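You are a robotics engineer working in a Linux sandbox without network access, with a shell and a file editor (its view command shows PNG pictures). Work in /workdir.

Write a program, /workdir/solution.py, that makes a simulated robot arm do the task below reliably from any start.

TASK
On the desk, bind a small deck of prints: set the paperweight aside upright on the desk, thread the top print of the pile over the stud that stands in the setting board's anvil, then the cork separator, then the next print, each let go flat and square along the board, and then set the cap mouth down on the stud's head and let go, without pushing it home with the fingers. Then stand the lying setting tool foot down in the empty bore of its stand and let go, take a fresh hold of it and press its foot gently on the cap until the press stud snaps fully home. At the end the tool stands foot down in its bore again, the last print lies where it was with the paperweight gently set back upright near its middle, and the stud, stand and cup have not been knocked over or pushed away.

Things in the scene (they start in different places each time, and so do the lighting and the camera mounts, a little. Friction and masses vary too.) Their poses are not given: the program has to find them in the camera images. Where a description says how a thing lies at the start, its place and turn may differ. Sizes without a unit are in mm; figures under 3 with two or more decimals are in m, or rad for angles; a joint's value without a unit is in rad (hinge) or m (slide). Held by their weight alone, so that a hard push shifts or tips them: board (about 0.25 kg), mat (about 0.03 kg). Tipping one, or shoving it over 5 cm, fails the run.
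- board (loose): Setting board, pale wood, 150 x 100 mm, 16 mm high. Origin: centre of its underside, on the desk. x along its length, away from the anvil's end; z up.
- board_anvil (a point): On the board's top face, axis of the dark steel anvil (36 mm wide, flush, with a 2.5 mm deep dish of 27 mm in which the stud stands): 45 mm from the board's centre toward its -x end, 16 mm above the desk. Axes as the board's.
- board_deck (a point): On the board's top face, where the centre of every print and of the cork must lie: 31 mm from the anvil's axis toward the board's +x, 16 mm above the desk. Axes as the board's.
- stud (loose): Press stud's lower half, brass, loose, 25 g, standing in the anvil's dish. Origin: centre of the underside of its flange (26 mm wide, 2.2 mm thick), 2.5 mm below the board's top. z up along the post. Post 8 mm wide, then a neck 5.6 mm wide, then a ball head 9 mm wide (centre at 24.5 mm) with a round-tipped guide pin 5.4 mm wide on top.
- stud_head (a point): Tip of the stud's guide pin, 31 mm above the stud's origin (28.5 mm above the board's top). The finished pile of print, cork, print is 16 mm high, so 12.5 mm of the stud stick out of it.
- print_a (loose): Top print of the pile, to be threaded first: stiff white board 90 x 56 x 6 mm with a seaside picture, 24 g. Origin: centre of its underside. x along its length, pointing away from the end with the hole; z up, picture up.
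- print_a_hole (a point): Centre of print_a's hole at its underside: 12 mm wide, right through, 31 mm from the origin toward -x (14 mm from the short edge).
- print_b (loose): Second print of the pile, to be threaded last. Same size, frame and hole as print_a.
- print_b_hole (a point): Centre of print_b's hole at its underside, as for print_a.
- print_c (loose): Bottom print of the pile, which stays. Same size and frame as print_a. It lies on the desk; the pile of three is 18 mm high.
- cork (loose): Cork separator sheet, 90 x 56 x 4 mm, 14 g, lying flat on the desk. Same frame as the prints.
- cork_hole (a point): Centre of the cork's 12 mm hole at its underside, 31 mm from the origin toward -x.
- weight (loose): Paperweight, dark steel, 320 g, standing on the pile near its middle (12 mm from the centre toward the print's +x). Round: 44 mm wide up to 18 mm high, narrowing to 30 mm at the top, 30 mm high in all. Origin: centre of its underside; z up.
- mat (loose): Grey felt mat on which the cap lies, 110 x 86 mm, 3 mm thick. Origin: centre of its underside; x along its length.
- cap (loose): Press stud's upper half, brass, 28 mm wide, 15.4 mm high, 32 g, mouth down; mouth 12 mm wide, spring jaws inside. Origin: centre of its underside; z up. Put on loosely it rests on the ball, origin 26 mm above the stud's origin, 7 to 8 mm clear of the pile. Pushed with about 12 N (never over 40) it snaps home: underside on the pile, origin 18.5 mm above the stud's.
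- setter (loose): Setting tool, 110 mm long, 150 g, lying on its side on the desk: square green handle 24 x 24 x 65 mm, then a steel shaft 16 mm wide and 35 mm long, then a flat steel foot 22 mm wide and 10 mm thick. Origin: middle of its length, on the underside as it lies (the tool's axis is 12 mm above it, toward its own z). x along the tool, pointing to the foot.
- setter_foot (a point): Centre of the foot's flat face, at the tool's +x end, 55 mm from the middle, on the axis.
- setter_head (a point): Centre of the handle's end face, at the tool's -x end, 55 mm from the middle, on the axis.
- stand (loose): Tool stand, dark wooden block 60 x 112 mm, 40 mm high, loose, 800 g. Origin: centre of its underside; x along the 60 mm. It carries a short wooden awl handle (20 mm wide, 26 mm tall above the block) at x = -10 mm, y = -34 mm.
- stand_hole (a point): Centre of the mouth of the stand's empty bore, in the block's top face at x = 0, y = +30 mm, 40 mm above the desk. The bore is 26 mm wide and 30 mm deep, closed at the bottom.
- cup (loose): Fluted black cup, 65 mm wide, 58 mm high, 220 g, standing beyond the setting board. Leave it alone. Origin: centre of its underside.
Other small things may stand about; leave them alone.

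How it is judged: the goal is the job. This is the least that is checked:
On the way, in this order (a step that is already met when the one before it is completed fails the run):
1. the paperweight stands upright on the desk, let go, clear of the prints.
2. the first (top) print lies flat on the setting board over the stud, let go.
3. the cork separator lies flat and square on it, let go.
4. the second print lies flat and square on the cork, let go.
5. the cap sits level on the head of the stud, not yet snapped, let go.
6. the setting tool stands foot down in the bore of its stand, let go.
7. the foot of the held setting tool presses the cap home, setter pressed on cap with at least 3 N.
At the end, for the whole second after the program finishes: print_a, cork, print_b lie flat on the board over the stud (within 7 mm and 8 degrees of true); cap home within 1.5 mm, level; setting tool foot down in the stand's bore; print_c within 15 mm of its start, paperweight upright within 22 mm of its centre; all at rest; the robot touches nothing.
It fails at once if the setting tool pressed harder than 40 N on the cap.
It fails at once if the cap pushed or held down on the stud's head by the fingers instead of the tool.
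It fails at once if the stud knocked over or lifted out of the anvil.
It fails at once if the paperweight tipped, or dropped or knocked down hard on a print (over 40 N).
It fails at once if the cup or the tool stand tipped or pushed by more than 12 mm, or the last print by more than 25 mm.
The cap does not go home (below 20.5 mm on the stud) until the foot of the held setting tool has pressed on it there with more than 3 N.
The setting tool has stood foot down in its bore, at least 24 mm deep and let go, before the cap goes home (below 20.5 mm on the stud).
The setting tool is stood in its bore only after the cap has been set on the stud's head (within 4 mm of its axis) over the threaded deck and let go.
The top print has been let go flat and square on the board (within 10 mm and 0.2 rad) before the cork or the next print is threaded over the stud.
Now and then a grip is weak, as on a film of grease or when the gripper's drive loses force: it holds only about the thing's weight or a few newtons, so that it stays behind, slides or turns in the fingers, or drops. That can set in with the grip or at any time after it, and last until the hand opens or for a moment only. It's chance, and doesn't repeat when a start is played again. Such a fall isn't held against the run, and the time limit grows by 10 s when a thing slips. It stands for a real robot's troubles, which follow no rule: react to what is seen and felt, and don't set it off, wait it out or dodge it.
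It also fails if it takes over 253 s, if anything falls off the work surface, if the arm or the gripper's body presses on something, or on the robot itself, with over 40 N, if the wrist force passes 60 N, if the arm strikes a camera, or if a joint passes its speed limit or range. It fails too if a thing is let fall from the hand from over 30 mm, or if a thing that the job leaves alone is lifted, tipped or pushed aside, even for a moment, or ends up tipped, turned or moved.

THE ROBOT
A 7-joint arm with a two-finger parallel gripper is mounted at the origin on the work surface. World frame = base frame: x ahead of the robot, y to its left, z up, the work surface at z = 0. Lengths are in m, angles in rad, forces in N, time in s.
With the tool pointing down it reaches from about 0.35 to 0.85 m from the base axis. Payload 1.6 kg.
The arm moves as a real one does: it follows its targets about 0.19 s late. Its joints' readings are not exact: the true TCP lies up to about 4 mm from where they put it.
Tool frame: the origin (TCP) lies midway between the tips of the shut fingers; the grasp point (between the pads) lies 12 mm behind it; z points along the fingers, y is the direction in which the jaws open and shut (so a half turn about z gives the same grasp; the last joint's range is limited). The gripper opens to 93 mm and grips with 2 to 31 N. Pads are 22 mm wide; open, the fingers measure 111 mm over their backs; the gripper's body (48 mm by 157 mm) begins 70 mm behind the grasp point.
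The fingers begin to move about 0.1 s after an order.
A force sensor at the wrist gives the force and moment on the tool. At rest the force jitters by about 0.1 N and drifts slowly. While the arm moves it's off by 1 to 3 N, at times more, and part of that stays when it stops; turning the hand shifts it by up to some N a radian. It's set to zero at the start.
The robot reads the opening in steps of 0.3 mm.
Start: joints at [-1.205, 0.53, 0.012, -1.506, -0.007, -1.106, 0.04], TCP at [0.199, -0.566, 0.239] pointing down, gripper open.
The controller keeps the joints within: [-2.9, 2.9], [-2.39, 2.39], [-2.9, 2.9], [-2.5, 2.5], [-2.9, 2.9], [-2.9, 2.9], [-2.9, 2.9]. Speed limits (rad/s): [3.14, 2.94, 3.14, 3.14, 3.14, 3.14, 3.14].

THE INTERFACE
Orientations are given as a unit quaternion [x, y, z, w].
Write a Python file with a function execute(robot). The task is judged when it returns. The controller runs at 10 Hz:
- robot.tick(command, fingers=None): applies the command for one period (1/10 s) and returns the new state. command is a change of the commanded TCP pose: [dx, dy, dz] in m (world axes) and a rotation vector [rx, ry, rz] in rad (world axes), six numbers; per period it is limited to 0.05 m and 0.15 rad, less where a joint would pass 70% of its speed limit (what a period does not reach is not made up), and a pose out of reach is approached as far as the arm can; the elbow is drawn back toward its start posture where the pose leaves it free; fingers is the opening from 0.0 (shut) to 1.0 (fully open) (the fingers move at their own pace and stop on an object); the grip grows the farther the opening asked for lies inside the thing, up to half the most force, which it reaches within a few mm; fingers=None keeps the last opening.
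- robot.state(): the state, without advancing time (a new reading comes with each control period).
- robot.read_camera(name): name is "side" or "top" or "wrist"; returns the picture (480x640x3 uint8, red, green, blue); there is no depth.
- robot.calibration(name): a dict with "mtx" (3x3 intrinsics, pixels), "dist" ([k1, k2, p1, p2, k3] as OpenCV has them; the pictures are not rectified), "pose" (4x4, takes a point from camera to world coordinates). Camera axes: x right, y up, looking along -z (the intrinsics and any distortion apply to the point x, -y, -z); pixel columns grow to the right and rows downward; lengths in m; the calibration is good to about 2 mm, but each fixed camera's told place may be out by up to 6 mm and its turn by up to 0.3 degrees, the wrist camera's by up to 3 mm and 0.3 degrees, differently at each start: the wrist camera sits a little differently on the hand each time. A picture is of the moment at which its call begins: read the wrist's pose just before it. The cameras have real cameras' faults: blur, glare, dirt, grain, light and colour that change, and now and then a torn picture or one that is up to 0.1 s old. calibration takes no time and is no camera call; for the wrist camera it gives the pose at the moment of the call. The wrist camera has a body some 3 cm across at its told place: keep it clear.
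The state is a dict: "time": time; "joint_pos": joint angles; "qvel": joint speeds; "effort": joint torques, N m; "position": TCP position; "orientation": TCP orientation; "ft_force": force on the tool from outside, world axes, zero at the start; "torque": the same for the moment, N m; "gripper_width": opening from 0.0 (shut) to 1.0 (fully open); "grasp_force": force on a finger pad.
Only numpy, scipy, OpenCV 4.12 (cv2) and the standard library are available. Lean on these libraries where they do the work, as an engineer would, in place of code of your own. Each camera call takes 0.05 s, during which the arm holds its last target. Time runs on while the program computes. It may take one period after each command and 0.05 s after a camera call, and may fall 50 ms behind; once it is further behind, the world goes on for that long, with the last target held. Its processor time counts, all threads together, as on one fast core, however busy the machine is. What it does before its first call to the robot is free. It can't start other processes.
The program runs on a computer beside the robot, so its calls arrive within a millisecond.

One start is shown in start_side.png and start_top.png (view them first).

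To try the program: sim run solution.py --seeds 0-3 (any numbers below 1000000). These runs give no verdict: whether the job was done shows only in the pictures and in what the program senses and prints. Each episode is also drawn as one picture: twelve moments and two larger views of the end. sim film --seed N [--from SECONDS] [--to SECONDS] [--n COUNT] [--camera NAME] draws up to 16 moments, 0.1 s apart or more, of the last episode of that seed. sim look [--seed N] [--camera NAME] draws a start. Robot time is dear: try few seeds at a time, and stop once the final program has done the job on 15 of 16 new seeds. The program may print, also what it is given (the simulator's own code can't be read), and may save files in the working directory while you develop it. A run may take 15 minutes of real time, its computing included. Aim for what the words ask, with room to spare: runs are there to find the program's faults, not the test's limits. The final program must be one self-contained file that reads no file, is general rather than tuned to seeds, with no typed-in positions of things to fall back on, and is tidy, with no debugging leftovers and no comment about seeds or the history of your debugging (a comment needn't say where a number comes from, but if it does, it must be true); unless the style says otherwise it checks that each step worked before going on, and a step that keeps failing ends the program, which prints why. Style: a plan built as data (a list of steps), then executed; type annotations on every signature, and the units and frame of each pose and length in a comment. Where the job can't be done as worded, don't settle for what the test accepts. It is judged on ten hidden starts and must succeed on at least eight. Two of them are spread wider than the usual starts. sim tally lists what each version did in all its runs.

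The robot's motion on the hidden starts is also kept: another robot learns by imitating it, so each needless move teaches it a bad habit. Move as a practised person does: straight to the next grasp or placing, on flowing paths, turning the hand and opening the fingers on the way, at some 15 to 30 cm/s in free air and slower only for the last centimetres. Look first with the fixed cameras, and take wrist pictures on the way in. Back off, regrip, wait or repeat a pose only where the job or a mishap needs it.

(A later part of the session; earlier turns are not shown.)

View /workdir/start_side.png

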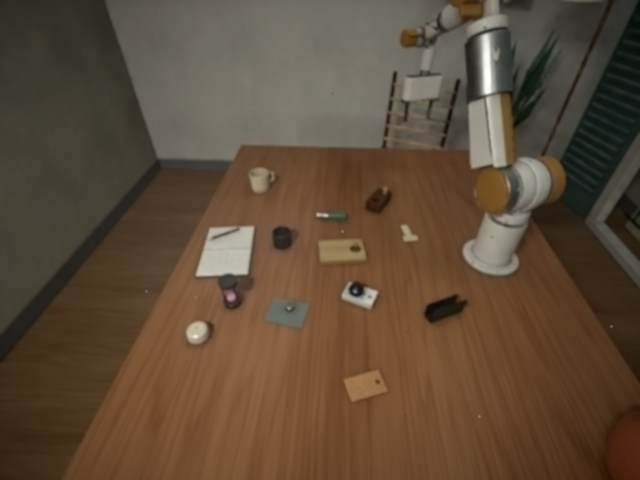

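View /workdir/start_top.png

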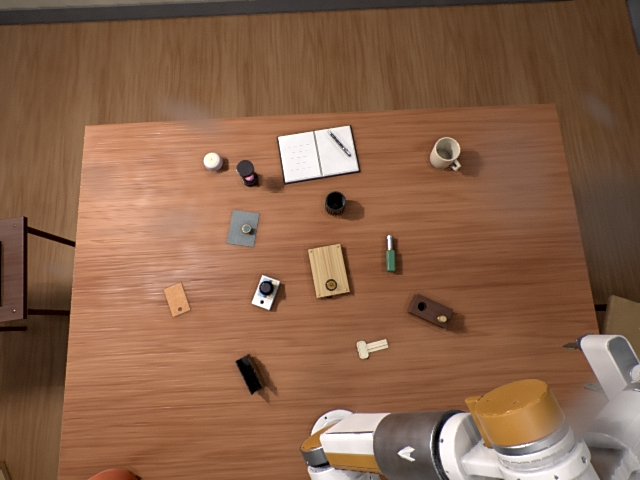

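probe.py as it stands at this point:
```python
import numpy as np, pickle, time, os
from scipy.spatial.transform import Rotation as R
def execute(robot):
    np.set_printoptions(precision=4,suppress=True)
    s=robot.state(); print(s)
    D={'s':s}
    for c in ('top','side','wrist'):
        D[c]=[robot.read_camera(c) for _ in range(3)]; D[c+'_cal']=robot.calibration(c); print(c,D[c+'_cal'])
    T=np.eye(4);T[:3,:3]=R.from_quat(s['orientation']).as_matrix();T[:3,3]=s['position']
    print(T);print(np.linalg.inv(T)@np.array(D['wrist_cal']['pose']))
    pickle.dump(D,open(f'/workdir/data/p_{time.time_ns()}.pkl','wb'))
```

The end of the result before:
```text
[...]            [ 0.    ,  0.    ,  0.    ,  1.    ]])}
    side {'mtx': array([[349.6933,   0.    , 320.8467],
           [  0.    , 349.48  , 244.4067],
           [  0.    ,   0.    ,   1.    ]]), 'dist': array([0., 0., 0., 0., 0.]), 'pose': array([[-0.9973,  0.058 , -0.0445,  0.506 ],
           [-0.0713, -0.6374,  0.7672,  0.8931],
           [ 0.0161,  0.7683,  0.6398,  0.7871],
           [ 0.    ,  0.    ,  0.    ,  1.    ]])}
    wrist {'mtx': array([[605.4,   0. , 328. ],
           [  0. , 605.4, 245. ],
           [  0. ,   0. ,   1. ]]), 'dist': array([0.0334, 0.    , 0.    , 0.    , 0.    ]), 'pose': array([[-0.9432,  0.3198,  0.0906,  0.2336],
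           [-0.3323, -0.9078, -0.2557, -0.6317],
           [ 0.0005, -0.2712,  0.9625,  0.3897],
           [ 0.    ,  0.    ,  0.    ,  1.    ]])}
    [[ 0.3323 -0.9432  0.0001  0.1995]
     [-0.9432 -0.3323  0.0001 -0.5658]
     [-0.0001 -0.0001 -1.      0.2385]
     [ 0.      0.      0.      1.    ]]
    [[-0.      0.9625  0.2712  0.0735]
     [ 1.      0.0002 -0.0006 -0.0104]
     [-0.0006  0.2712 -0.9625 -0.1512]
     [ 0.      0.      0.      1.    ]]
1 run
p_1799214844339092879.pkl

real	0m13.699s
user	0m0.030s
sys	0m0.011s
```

```bash
cd /workdir; rm data/*; cat > probe.py <<'E'
import numpy as np, pickle, time, os
from scipy.spatial.transform import Rotation as R
def execute(robot):
    np.set_printoptions(precision=4,suppress=True,linewidth=200)
    s=robot.state()
    D={'s':s}
    for c in ('top','side','wrist'):
        D[c]=[robot.read_camera(c) for _ in range(3)]; D[c+'_cal']=robot.calibration(c)
    T=np.eye(4);T[:3,:3]=R.from_quat(s['orientation']).as_matrix();T[:3,3]=s['position']
    print((np.linalg.inv(T)@np.array(D['wrist_cal']['pose']))[:3].ravel(), D['wrist_cal']['mtx'].ravel()[[0,2,4,5]],D['wrist_cal']['dist'][0],s['position'])
    f=f'/workdir/data/p_{time.time_ns()}.pkl'
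    pickle.dump(D,open(f,'wb')); print('FILE',f)
E
cat > ren.py <<'E'
import sys,re,os
seed=None
for l in sys.stdin:
    m=re.match(r'seed (\d+)',l)
    if m: seed=m.group(1)
    m=re.search(r'FILE (\S+)',l)
    if m:
        f=m.group(1); os.rename(f,os.path.join(os.path.dirname(f),os.path.basename(f).split('_')[0]+f'_{seed}.pkl'))
    else: print(l,end='')
E
time sim run probe.py --seeds 0-23 | python3 ren.py | grep -v -e peaks -e printed; ls data
```

```text
seed 0: ran (1.75 s)
    [-0.      0.9625  0.2712  0.0735  1.      0.0002 -0.0006 -0.0104 -0.0006  0.2712 -0.9625 -0.1512] [605.4 328.  605.4 245. ] 0.0334 [ 0.1995 -0.5658  0.2385]
seed 1: ran (1.75 s)
    [-0.      0.9625  0.2712  0.0735  1.      0.0002 -0.0006 -0.0104 -0.0006  0.2712 -0.9625 -0.1512] [605.4 328.  605.4 245. ] 0.0334 [ 0.1995 -0.5658  0.2385]
seed 2: ran (1.75 s)
    [-0.      0.9625  0.2712  0.0735  1.      0.0002 -0.0006 -0.0104 -0.0006  0.2712 -0.9625 -0.1512] [605.4 328.  605.4 245. ] 0.0334 [ 0.1995 -0.5658  0.2385]
seed 3: ran (1.75 s)
    [-0.      0.9625  0.2712  0.0735  1.      0.0002 -0.0006 -0.0104 -0.0006  0.2712 -0.9625 -0.1512] [605.4 328.  605.4 245. ] 0.0334 [ 0.1995 -0.5658  0.2385]
seed 4: ran (1.75 s)
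    [-0.      0.9625  0.2712  0.0735  1.      0.0002 -0.0006 -0.0104 -0.0006  0.2712 -0.9625 -0.1512] [605.4 328.  605.4 245. ] 0.0334 [ 0.1995 -0.5658  0.2385]
seed 5: ran (1.75 s)
    [-0.      0.9625  0.2712  0.0735  1.      0.0002 -0.0006 -0.0104 -0.0006  0.2712 -0.9625 -0.1512] [605.4 328.  605.4 245. ] 0.0334 [ 0.1995 -0.5658  0.2385]
seed 6: ran (1.75 s)
    [-0.      0.9625  0.2712  0.0735  1.      0.0002 -0.0006 -0.0104 -0.0006  0.2712 -0.9625 -0.1512] [605.4 328.  605.4 245. ] 0.0334 [ 0.1995 -0.5658  0.2385]
seed 7: ran (1.84 s, 0.09 s of it while the program computed)
    [-0.      0.9625  0.2712  0.0735  1.      0.0002 -0.0006 -0.0104 -0.0006  0.2712 -0.9625 -0.1512] [605.4 328.  605.4 245. ] 0.0334 [ 0.1995 -0.5658  0.2385]
seed 8: ran (1.75 s)
    [-0.      0.9625  0.2712  0.0735  1.      0.0002 -0.0006 -0.0104 -0.0006  0.2712 -0.9625 -0.1512] [605.4 328.  605.4 245. ] 0.0334 [ 0.1995 -0.5658  0.2385]
seed 9: ran (1.75 s)
    [-0.      0.9625  0.2712  0.0735  1.      0.0002 -0.0006 -0.0104 -0.0006  0.2712 -0.9625 -0.1512] [605.4 328.  605.4 245. ] 0.0334 [ 0.1995 -0.5658  0.2385]
seed 10: ran (1.75 s)
    [-0.      0.9625  0.2712  0.0735  1.      0.0002 -0.0006 -0.0104 -0.0006  0.2712 -0.9625 -0.1512] [605.4 328.  605.4 245. ] 0.0334 [ 0.1995 -0.5658  0.2385]
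seed 11: ran (1.75 s)
    [-0.      0.9625  0.2712  0.0735  1.      0.0002 -0.0006 -0.0104 -0.0006  0.2712 -0.9625 -0.1512] [605.4 328.  605.4 245. ] 0.0334 [ 0.1995 -0.5658  0.2385]
seed 12: ran (1.75 s)
    [-0.      0.9625  0.2712  0.0735  1.      0.0002 -0.0006 -0.0104 -0.0006  0.2712 -0.9625 -0.1512] [605.4 328.  605.4 245. ] 0.0334 [ 0.1995 -0.5658  0.2385]
seed 13: ran (1.75 s)
    [-0.      0.9625  0.2712  0.0735  1.      0.0002 -0.0006 -0.0104 -0.0006  0.2712 -0.9625 -0.1512] [605.4 328.  605.4 245. ] 0.0334 [ 0.1995 -0.5658  0.2385]
seed 14: ran (1.75 s)
    [ 0.      0.9625  0.2712  0.0735  1.      0.0002 -0.0006 -0.0104 -0.0006  0.2712 -0.9625 -0.1512] [605.4 328.  605.4 245. ] 0.0334 [ 0.1995 -0.5658  0.2385]
seed 15: ran (1.83 s, 0.08 s of it while the program computed)
    [-0.      0.9625  0.2712  0.0735  1.      0.0002 -0.0006 -0.0104 -0.0006  0.2712 -0.9625 -0.1512] [605.4 328.  605.4 245. ] 0.0334 [ 0.1995 -0.5658  0.2385]
seed 16: ran (1.75 s)
    [-0.      0.9625  0.2712  0.0735  1.      0.0002 -0.0006 -0.0104 -0.0006  0.2712 -0.9625 -0.1512] [605.4 328.  605.4 245. ] 0.0334 [ 0.1995 -0.5658  0.2385]
seed 17: ran (1.75 s)
    [-0.      0.9625  0.2712  0.0735  1.      0.0002 -0.0006 -0.0104 -0.0006  0.2712 -0.9625 -0.1512] [605.4 328.  605.4 245. ] 0.0334 [ 0.1995 -0.5659  0.2385]
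seed 18: ran (1.75 s)
    [-0.      0.9625  0.2712  0.0735  1.      0.0002 -0.0006 -0.0104 -0.0006  0.2712 -0.9625 -0.1512] [605.4 328.  605.4 245. ] 0.0334 [ 0.1995 -0.5658  0.2385]
seed 19: ran (2.14 s, 0.39 s of it while the program computed)
    [-0.      0.9625  0.2712  0.0735  1.      0.0002 -0.0006 -0.0104 -0.0006  0.2712 -0.9625 -0.1512] [605.4 328.  605.4 245. ] 0.0334 [ 0.1995 -0.5658  0.2385]
seed 20: ran (1.75 s)
    [-0.      0.9625  0.2712  0.0735  1.      0.0002 -0.0006 -0.0104 -0.0006  0.2712 -0.9625 -0.1512] [605.4 328.  605.4 245. ] 0.0334 [ 0.1995 -0.5658  0.2385]
seed 21: ran (1.75 s)
    [-0.      0.9625  0.2712  0.0735  1.      0.0002 -0.0006 -0.0104 -0.0006  0.2712 -0.9625 -0.1512] [605.4 328.  605.4 245. ] 0.0334 [ 0.1995 -0.5658  0.2385]
seed 22: ran (1.75 s)
    [-0.      0.9625  0.2712  0.0735  1.      0.0002 -0.0006 -0.0104 -0.0006  0.2712 -0.9625 -0.1512] [605.4 328.  605.4 245. ] 0.0334 [ 0.1995 -0.5658  0.2385]
seed 23: ran (1.75 s)
    [-0.      0.9625  0.2712  0.0735  1.      0.0002 -0.0006 -0.0104 -0.0006  0.2712 -0.9625 -0.1512] [605.4 328.  605.4 245. ] 0.0334 [ 0.1995 -0.5658  0.2385]
24 run
p_0.pkl
p_1.pkl
p_10.pkl
p_11.pkl
p_12.pkl
p_13.pkl
p_14.pkl
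p_15.pkl
p_16.pkl
p_17.pkl
p_18.pkl
p_19.pkl
p_2.pkl
p_20.pkl
p_21.pkl
p_22.pkl
p_23.pkl
p_3.pkl
p_4.pkl
p_5.pkl
p_6.pkl
p_7.pkl
p_8.pkl
p_9.pkl

real	1m14.711s
user	0m0.054s
sys	0m0.078s
```

```bash
cd /workdir; cat > dv.py <<'E'
import cv2,numpy as np,pickle
def load(s): return pickle.load(open(f'data/p_{s}.pkl','rb'))
def proj(cal,P):
    T=np.linalg.inv(cal['pose']); Q=(P@T[:3,:3].T+T[:3,3])*[1,-1,-1]
    x,y=Q[...,0]/Q[...,2],Q[...,1]/Q[...,2]; k1,k2,p1,p2,k3=cal['dist']; r=x*x+y*y; g=1+r*(k1+r*(k2+r*k3))
    K=cal['mtx']
    return np.stack([K[0,0]*(x*g+2*p1*x*y+p2*(r+2*x*x))+K[0,2],K[1,1]*(y*g+p1*(r+2*y*y)+2*p2*x*y)+K[1,2]],-1)
def rect(im,cal,z=0,res=.002):
    X,Y=np.meshgrid(np.arange(.9,.2,-res),np.arange(.65,-.55,-res),indexing='ij')
    uv=proj(cal,np.stack([X,Y,0*X+z],-1)).astype('f4')
    return cv2.remap(im,uv[...,0],uv[...,1],cv2.INTER_CUBIC)
def grid(ims,n,f):
    ims=list(ims)
    while len(ims)%n: ims.append(0*ims[0])
    cv2.imwrite(f,np.vstack([np.hstack(ims[i:i+n]) for i in range(0,len(ims),n)])[...,::-1])
E
python3 -c "
from dv import *
D=[load(s) for s in range(24)]
grid([rect(d['top'][0],d['top_cal']) for d in D[:12]],3,'m.png')
grid([rect(d['top'][0],d['top_cal']) for d in D[12:]],3,'m2.png')
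grid([d['wrist'][0][280:] for d in D[:18]],3,'m3.png')
"
```

View /workdir/m.png

View /workdir/m2.png

View /workdir/m3.png

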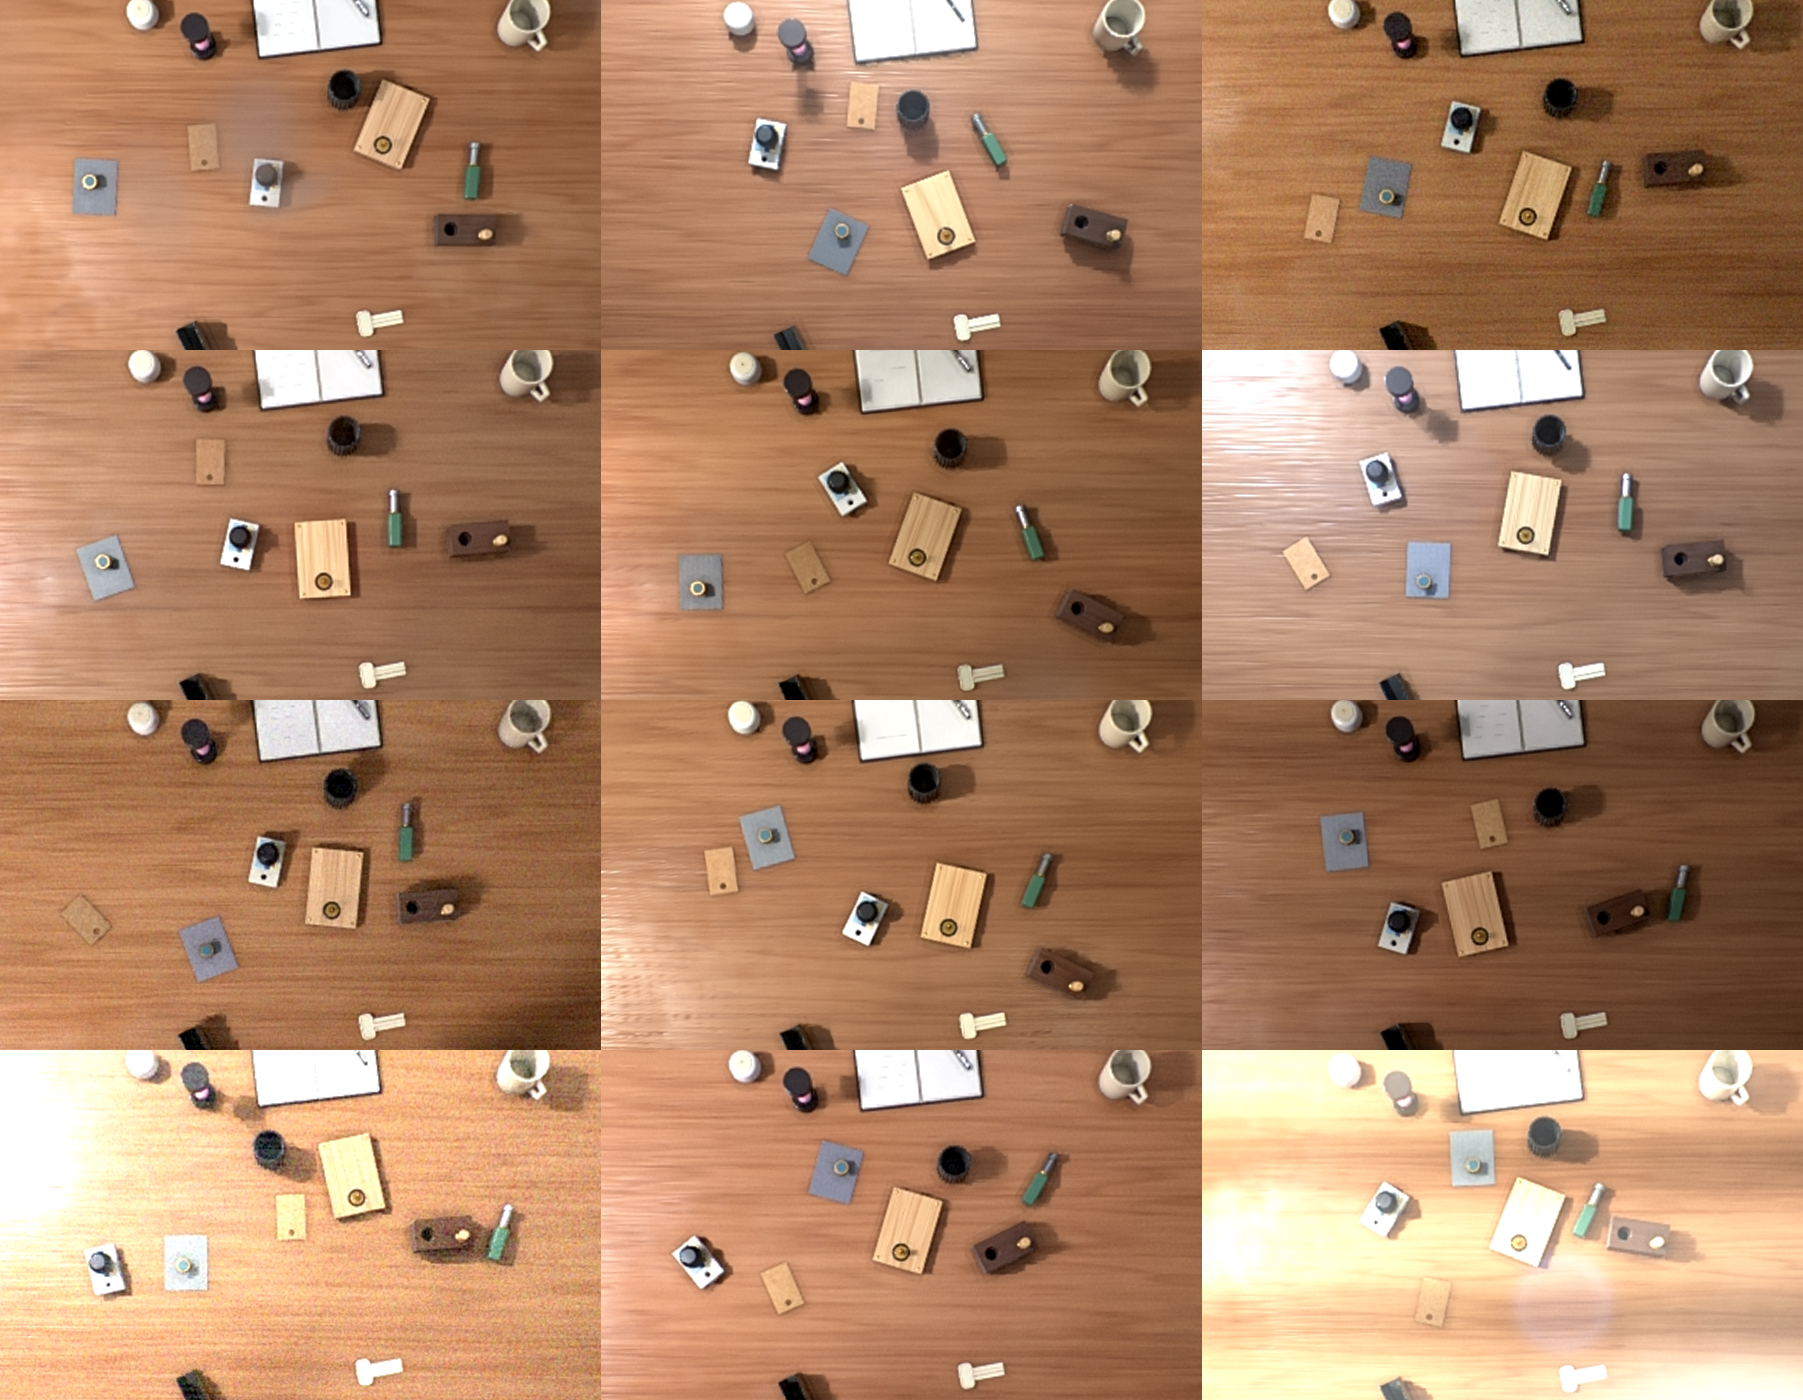

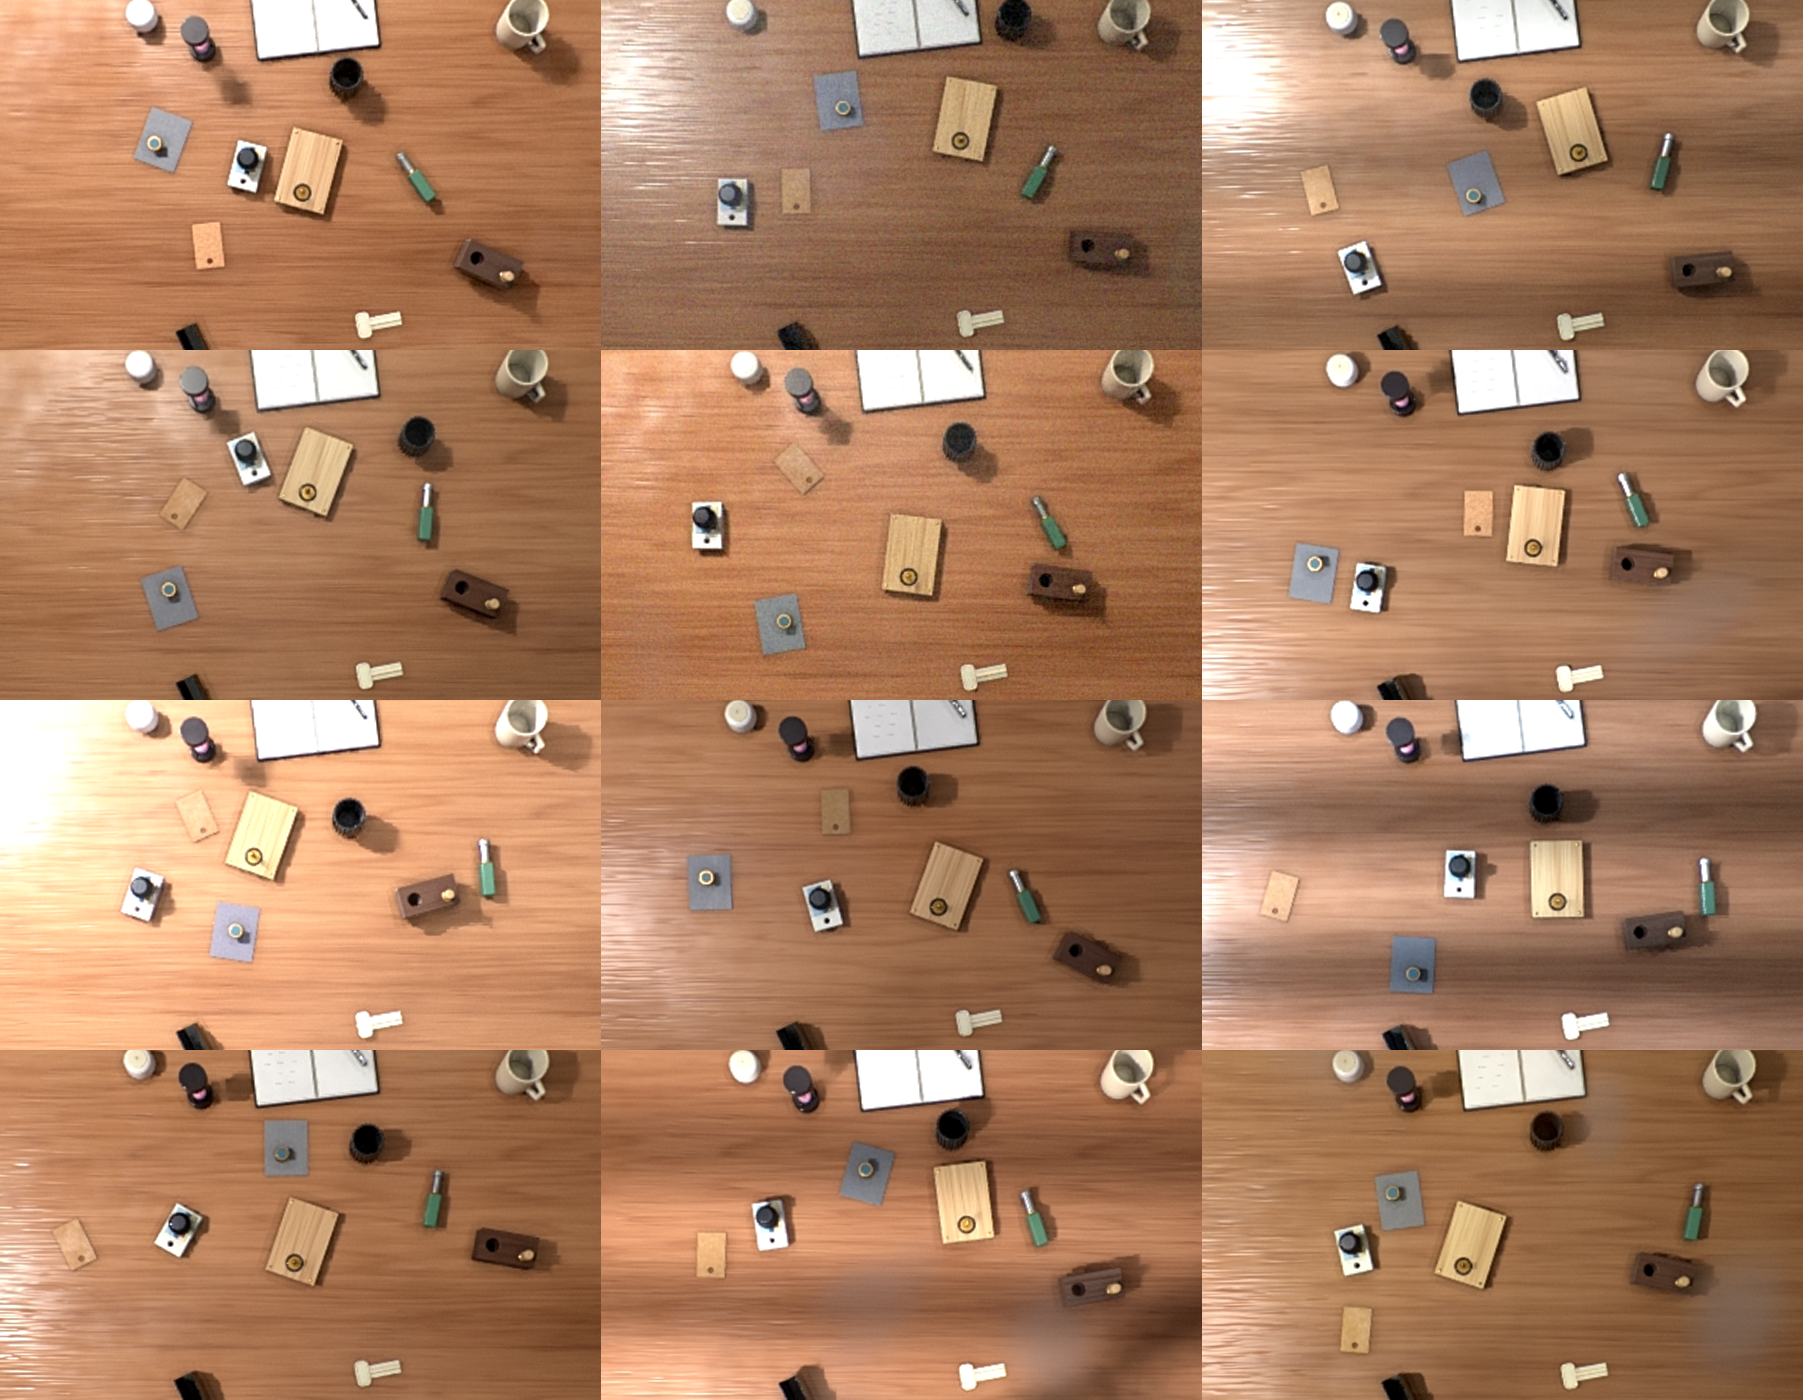

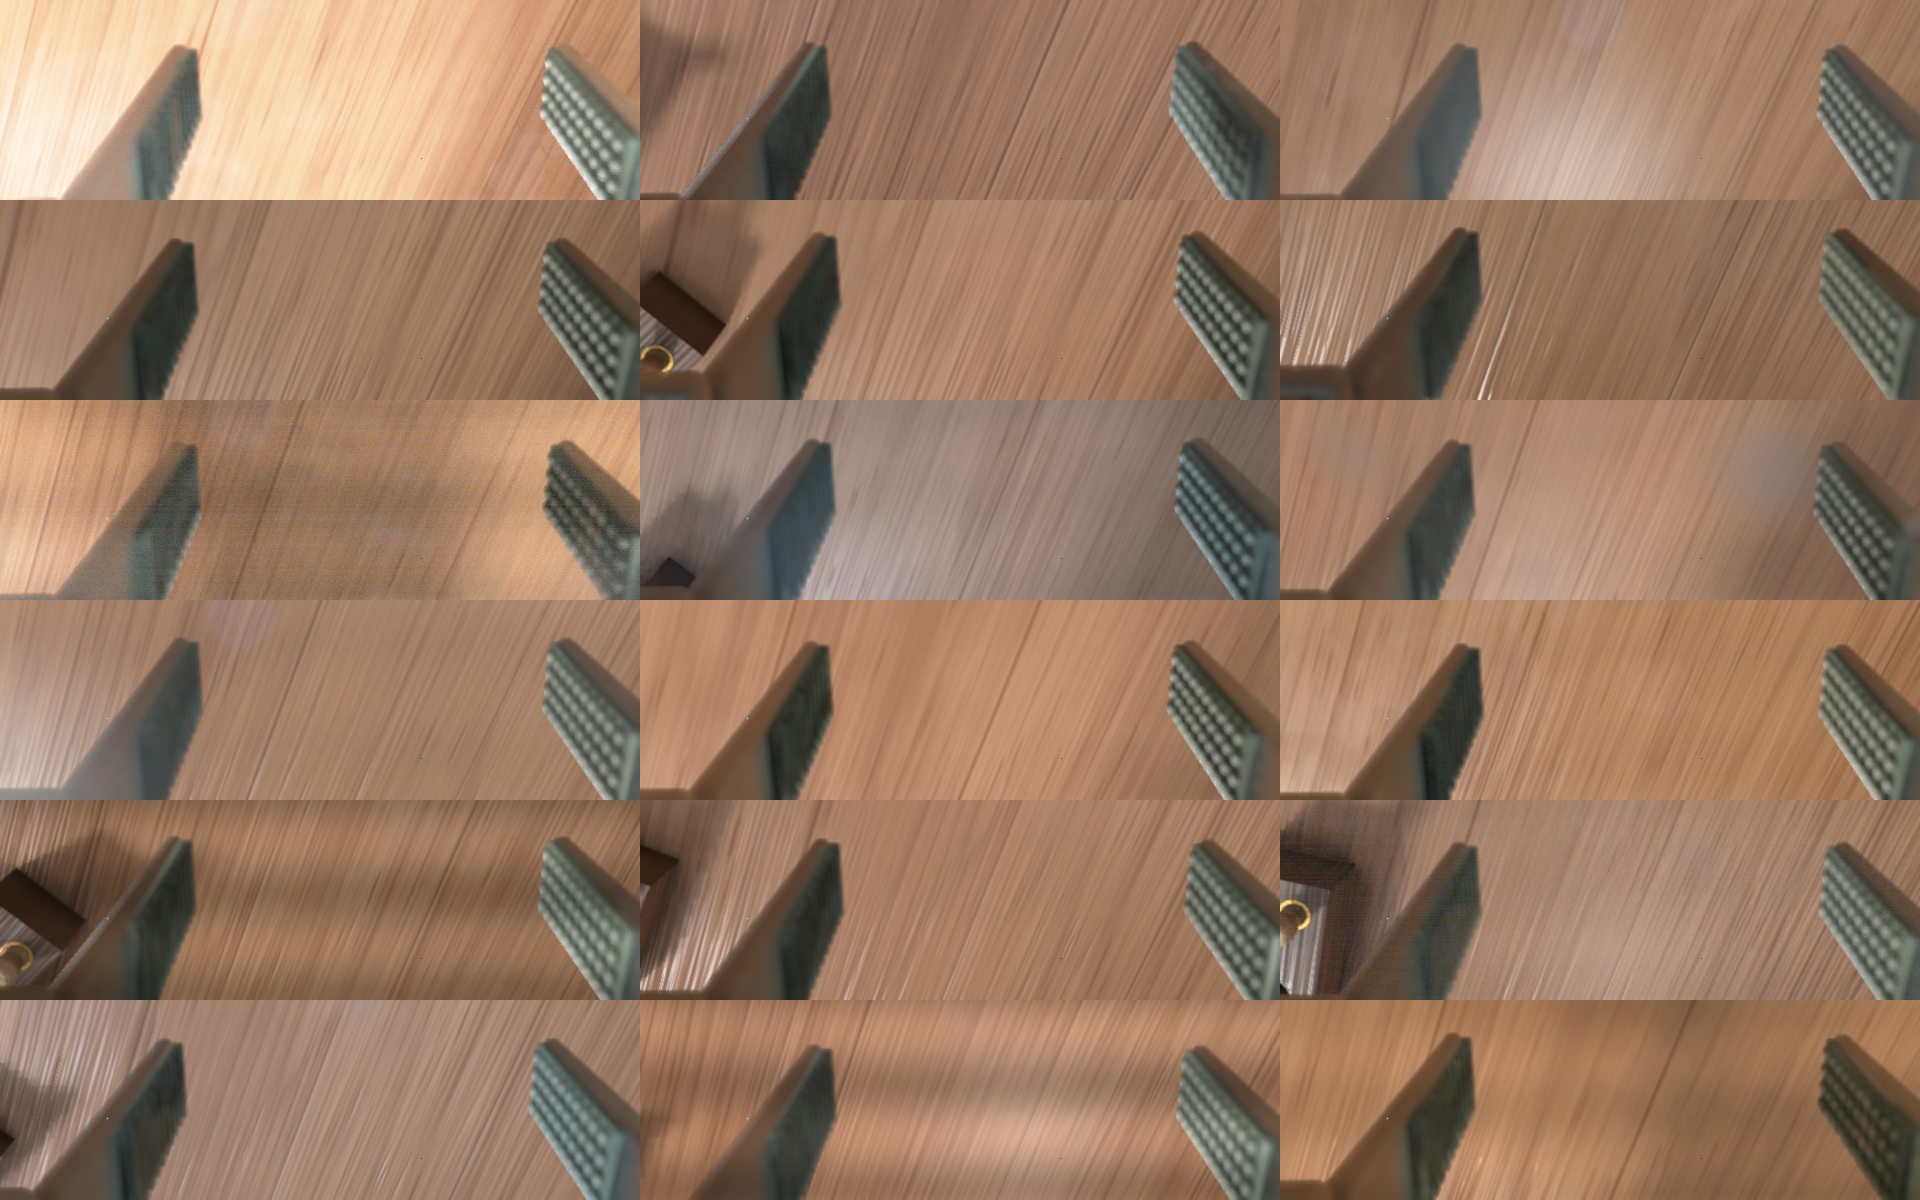

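```bash
cd /workdir; python3 -c "
from dv import *
D=[load(s) for s in range(24)]
grid([rect(np.mean(d['side'],0).astype('u1'),d['side_cal']) for d in D[:12]],3,'m.png')
grid([rect(np.mean(D[i]['top'],0).astype('u1'),D[i]['top_cal'],res=.0012)[60:520] for i in (0,9,11,13,18,19)],2,'m2.png')
for d in D[:12]: print(np.round(d['top_cal']['pose'][:3,3],3),np.round(d['side_cal']['pose'][:3,3],3),[round(float(i.mean())) for i in d['top']])
"
```

View /workdir/m.png

View /workdir/m2.png

```text
[0.339 0.018 1.179] [0.506 0.893 0.787] [116, 116, 116]
[0.322 0.028 1.2  ] [0.506 0.907 0.802] [117, 117, 117]
[0.333 0.045 1.206] [0.502 0.911 0.823] [90, 91, 90]
[0.346 0.028 1.207] [0.486 0.917 0.788] [123, 123, 123]
[0.323 0.015 1.204] [0.521 0.88  0.816] [98, 99, 99]
[0.332 0.04  1.191] [0.489 0.904 0.807] [138, 138, 138]
[0.359 0.014 1.194] [0.506 0.894 0.8  ] [115, 114, 115]
[0.319 0.019 1.184] [0.488 0.889 0.808] [111, 111, 111]
[0.354 0.037 1.196] [0.521 0.895 0.826] [90, 89, 91]
[0.332 0.027 1.205] [0.519 0.91  0.81 ] [171, 171, 171]
[0.359 0.018 1.211] [0.523 0.912 0.826] [121, 121, 121]
[0.329 0.02  1.211] [0.513 0.891 0.83 ] [204, 205, 202]
```

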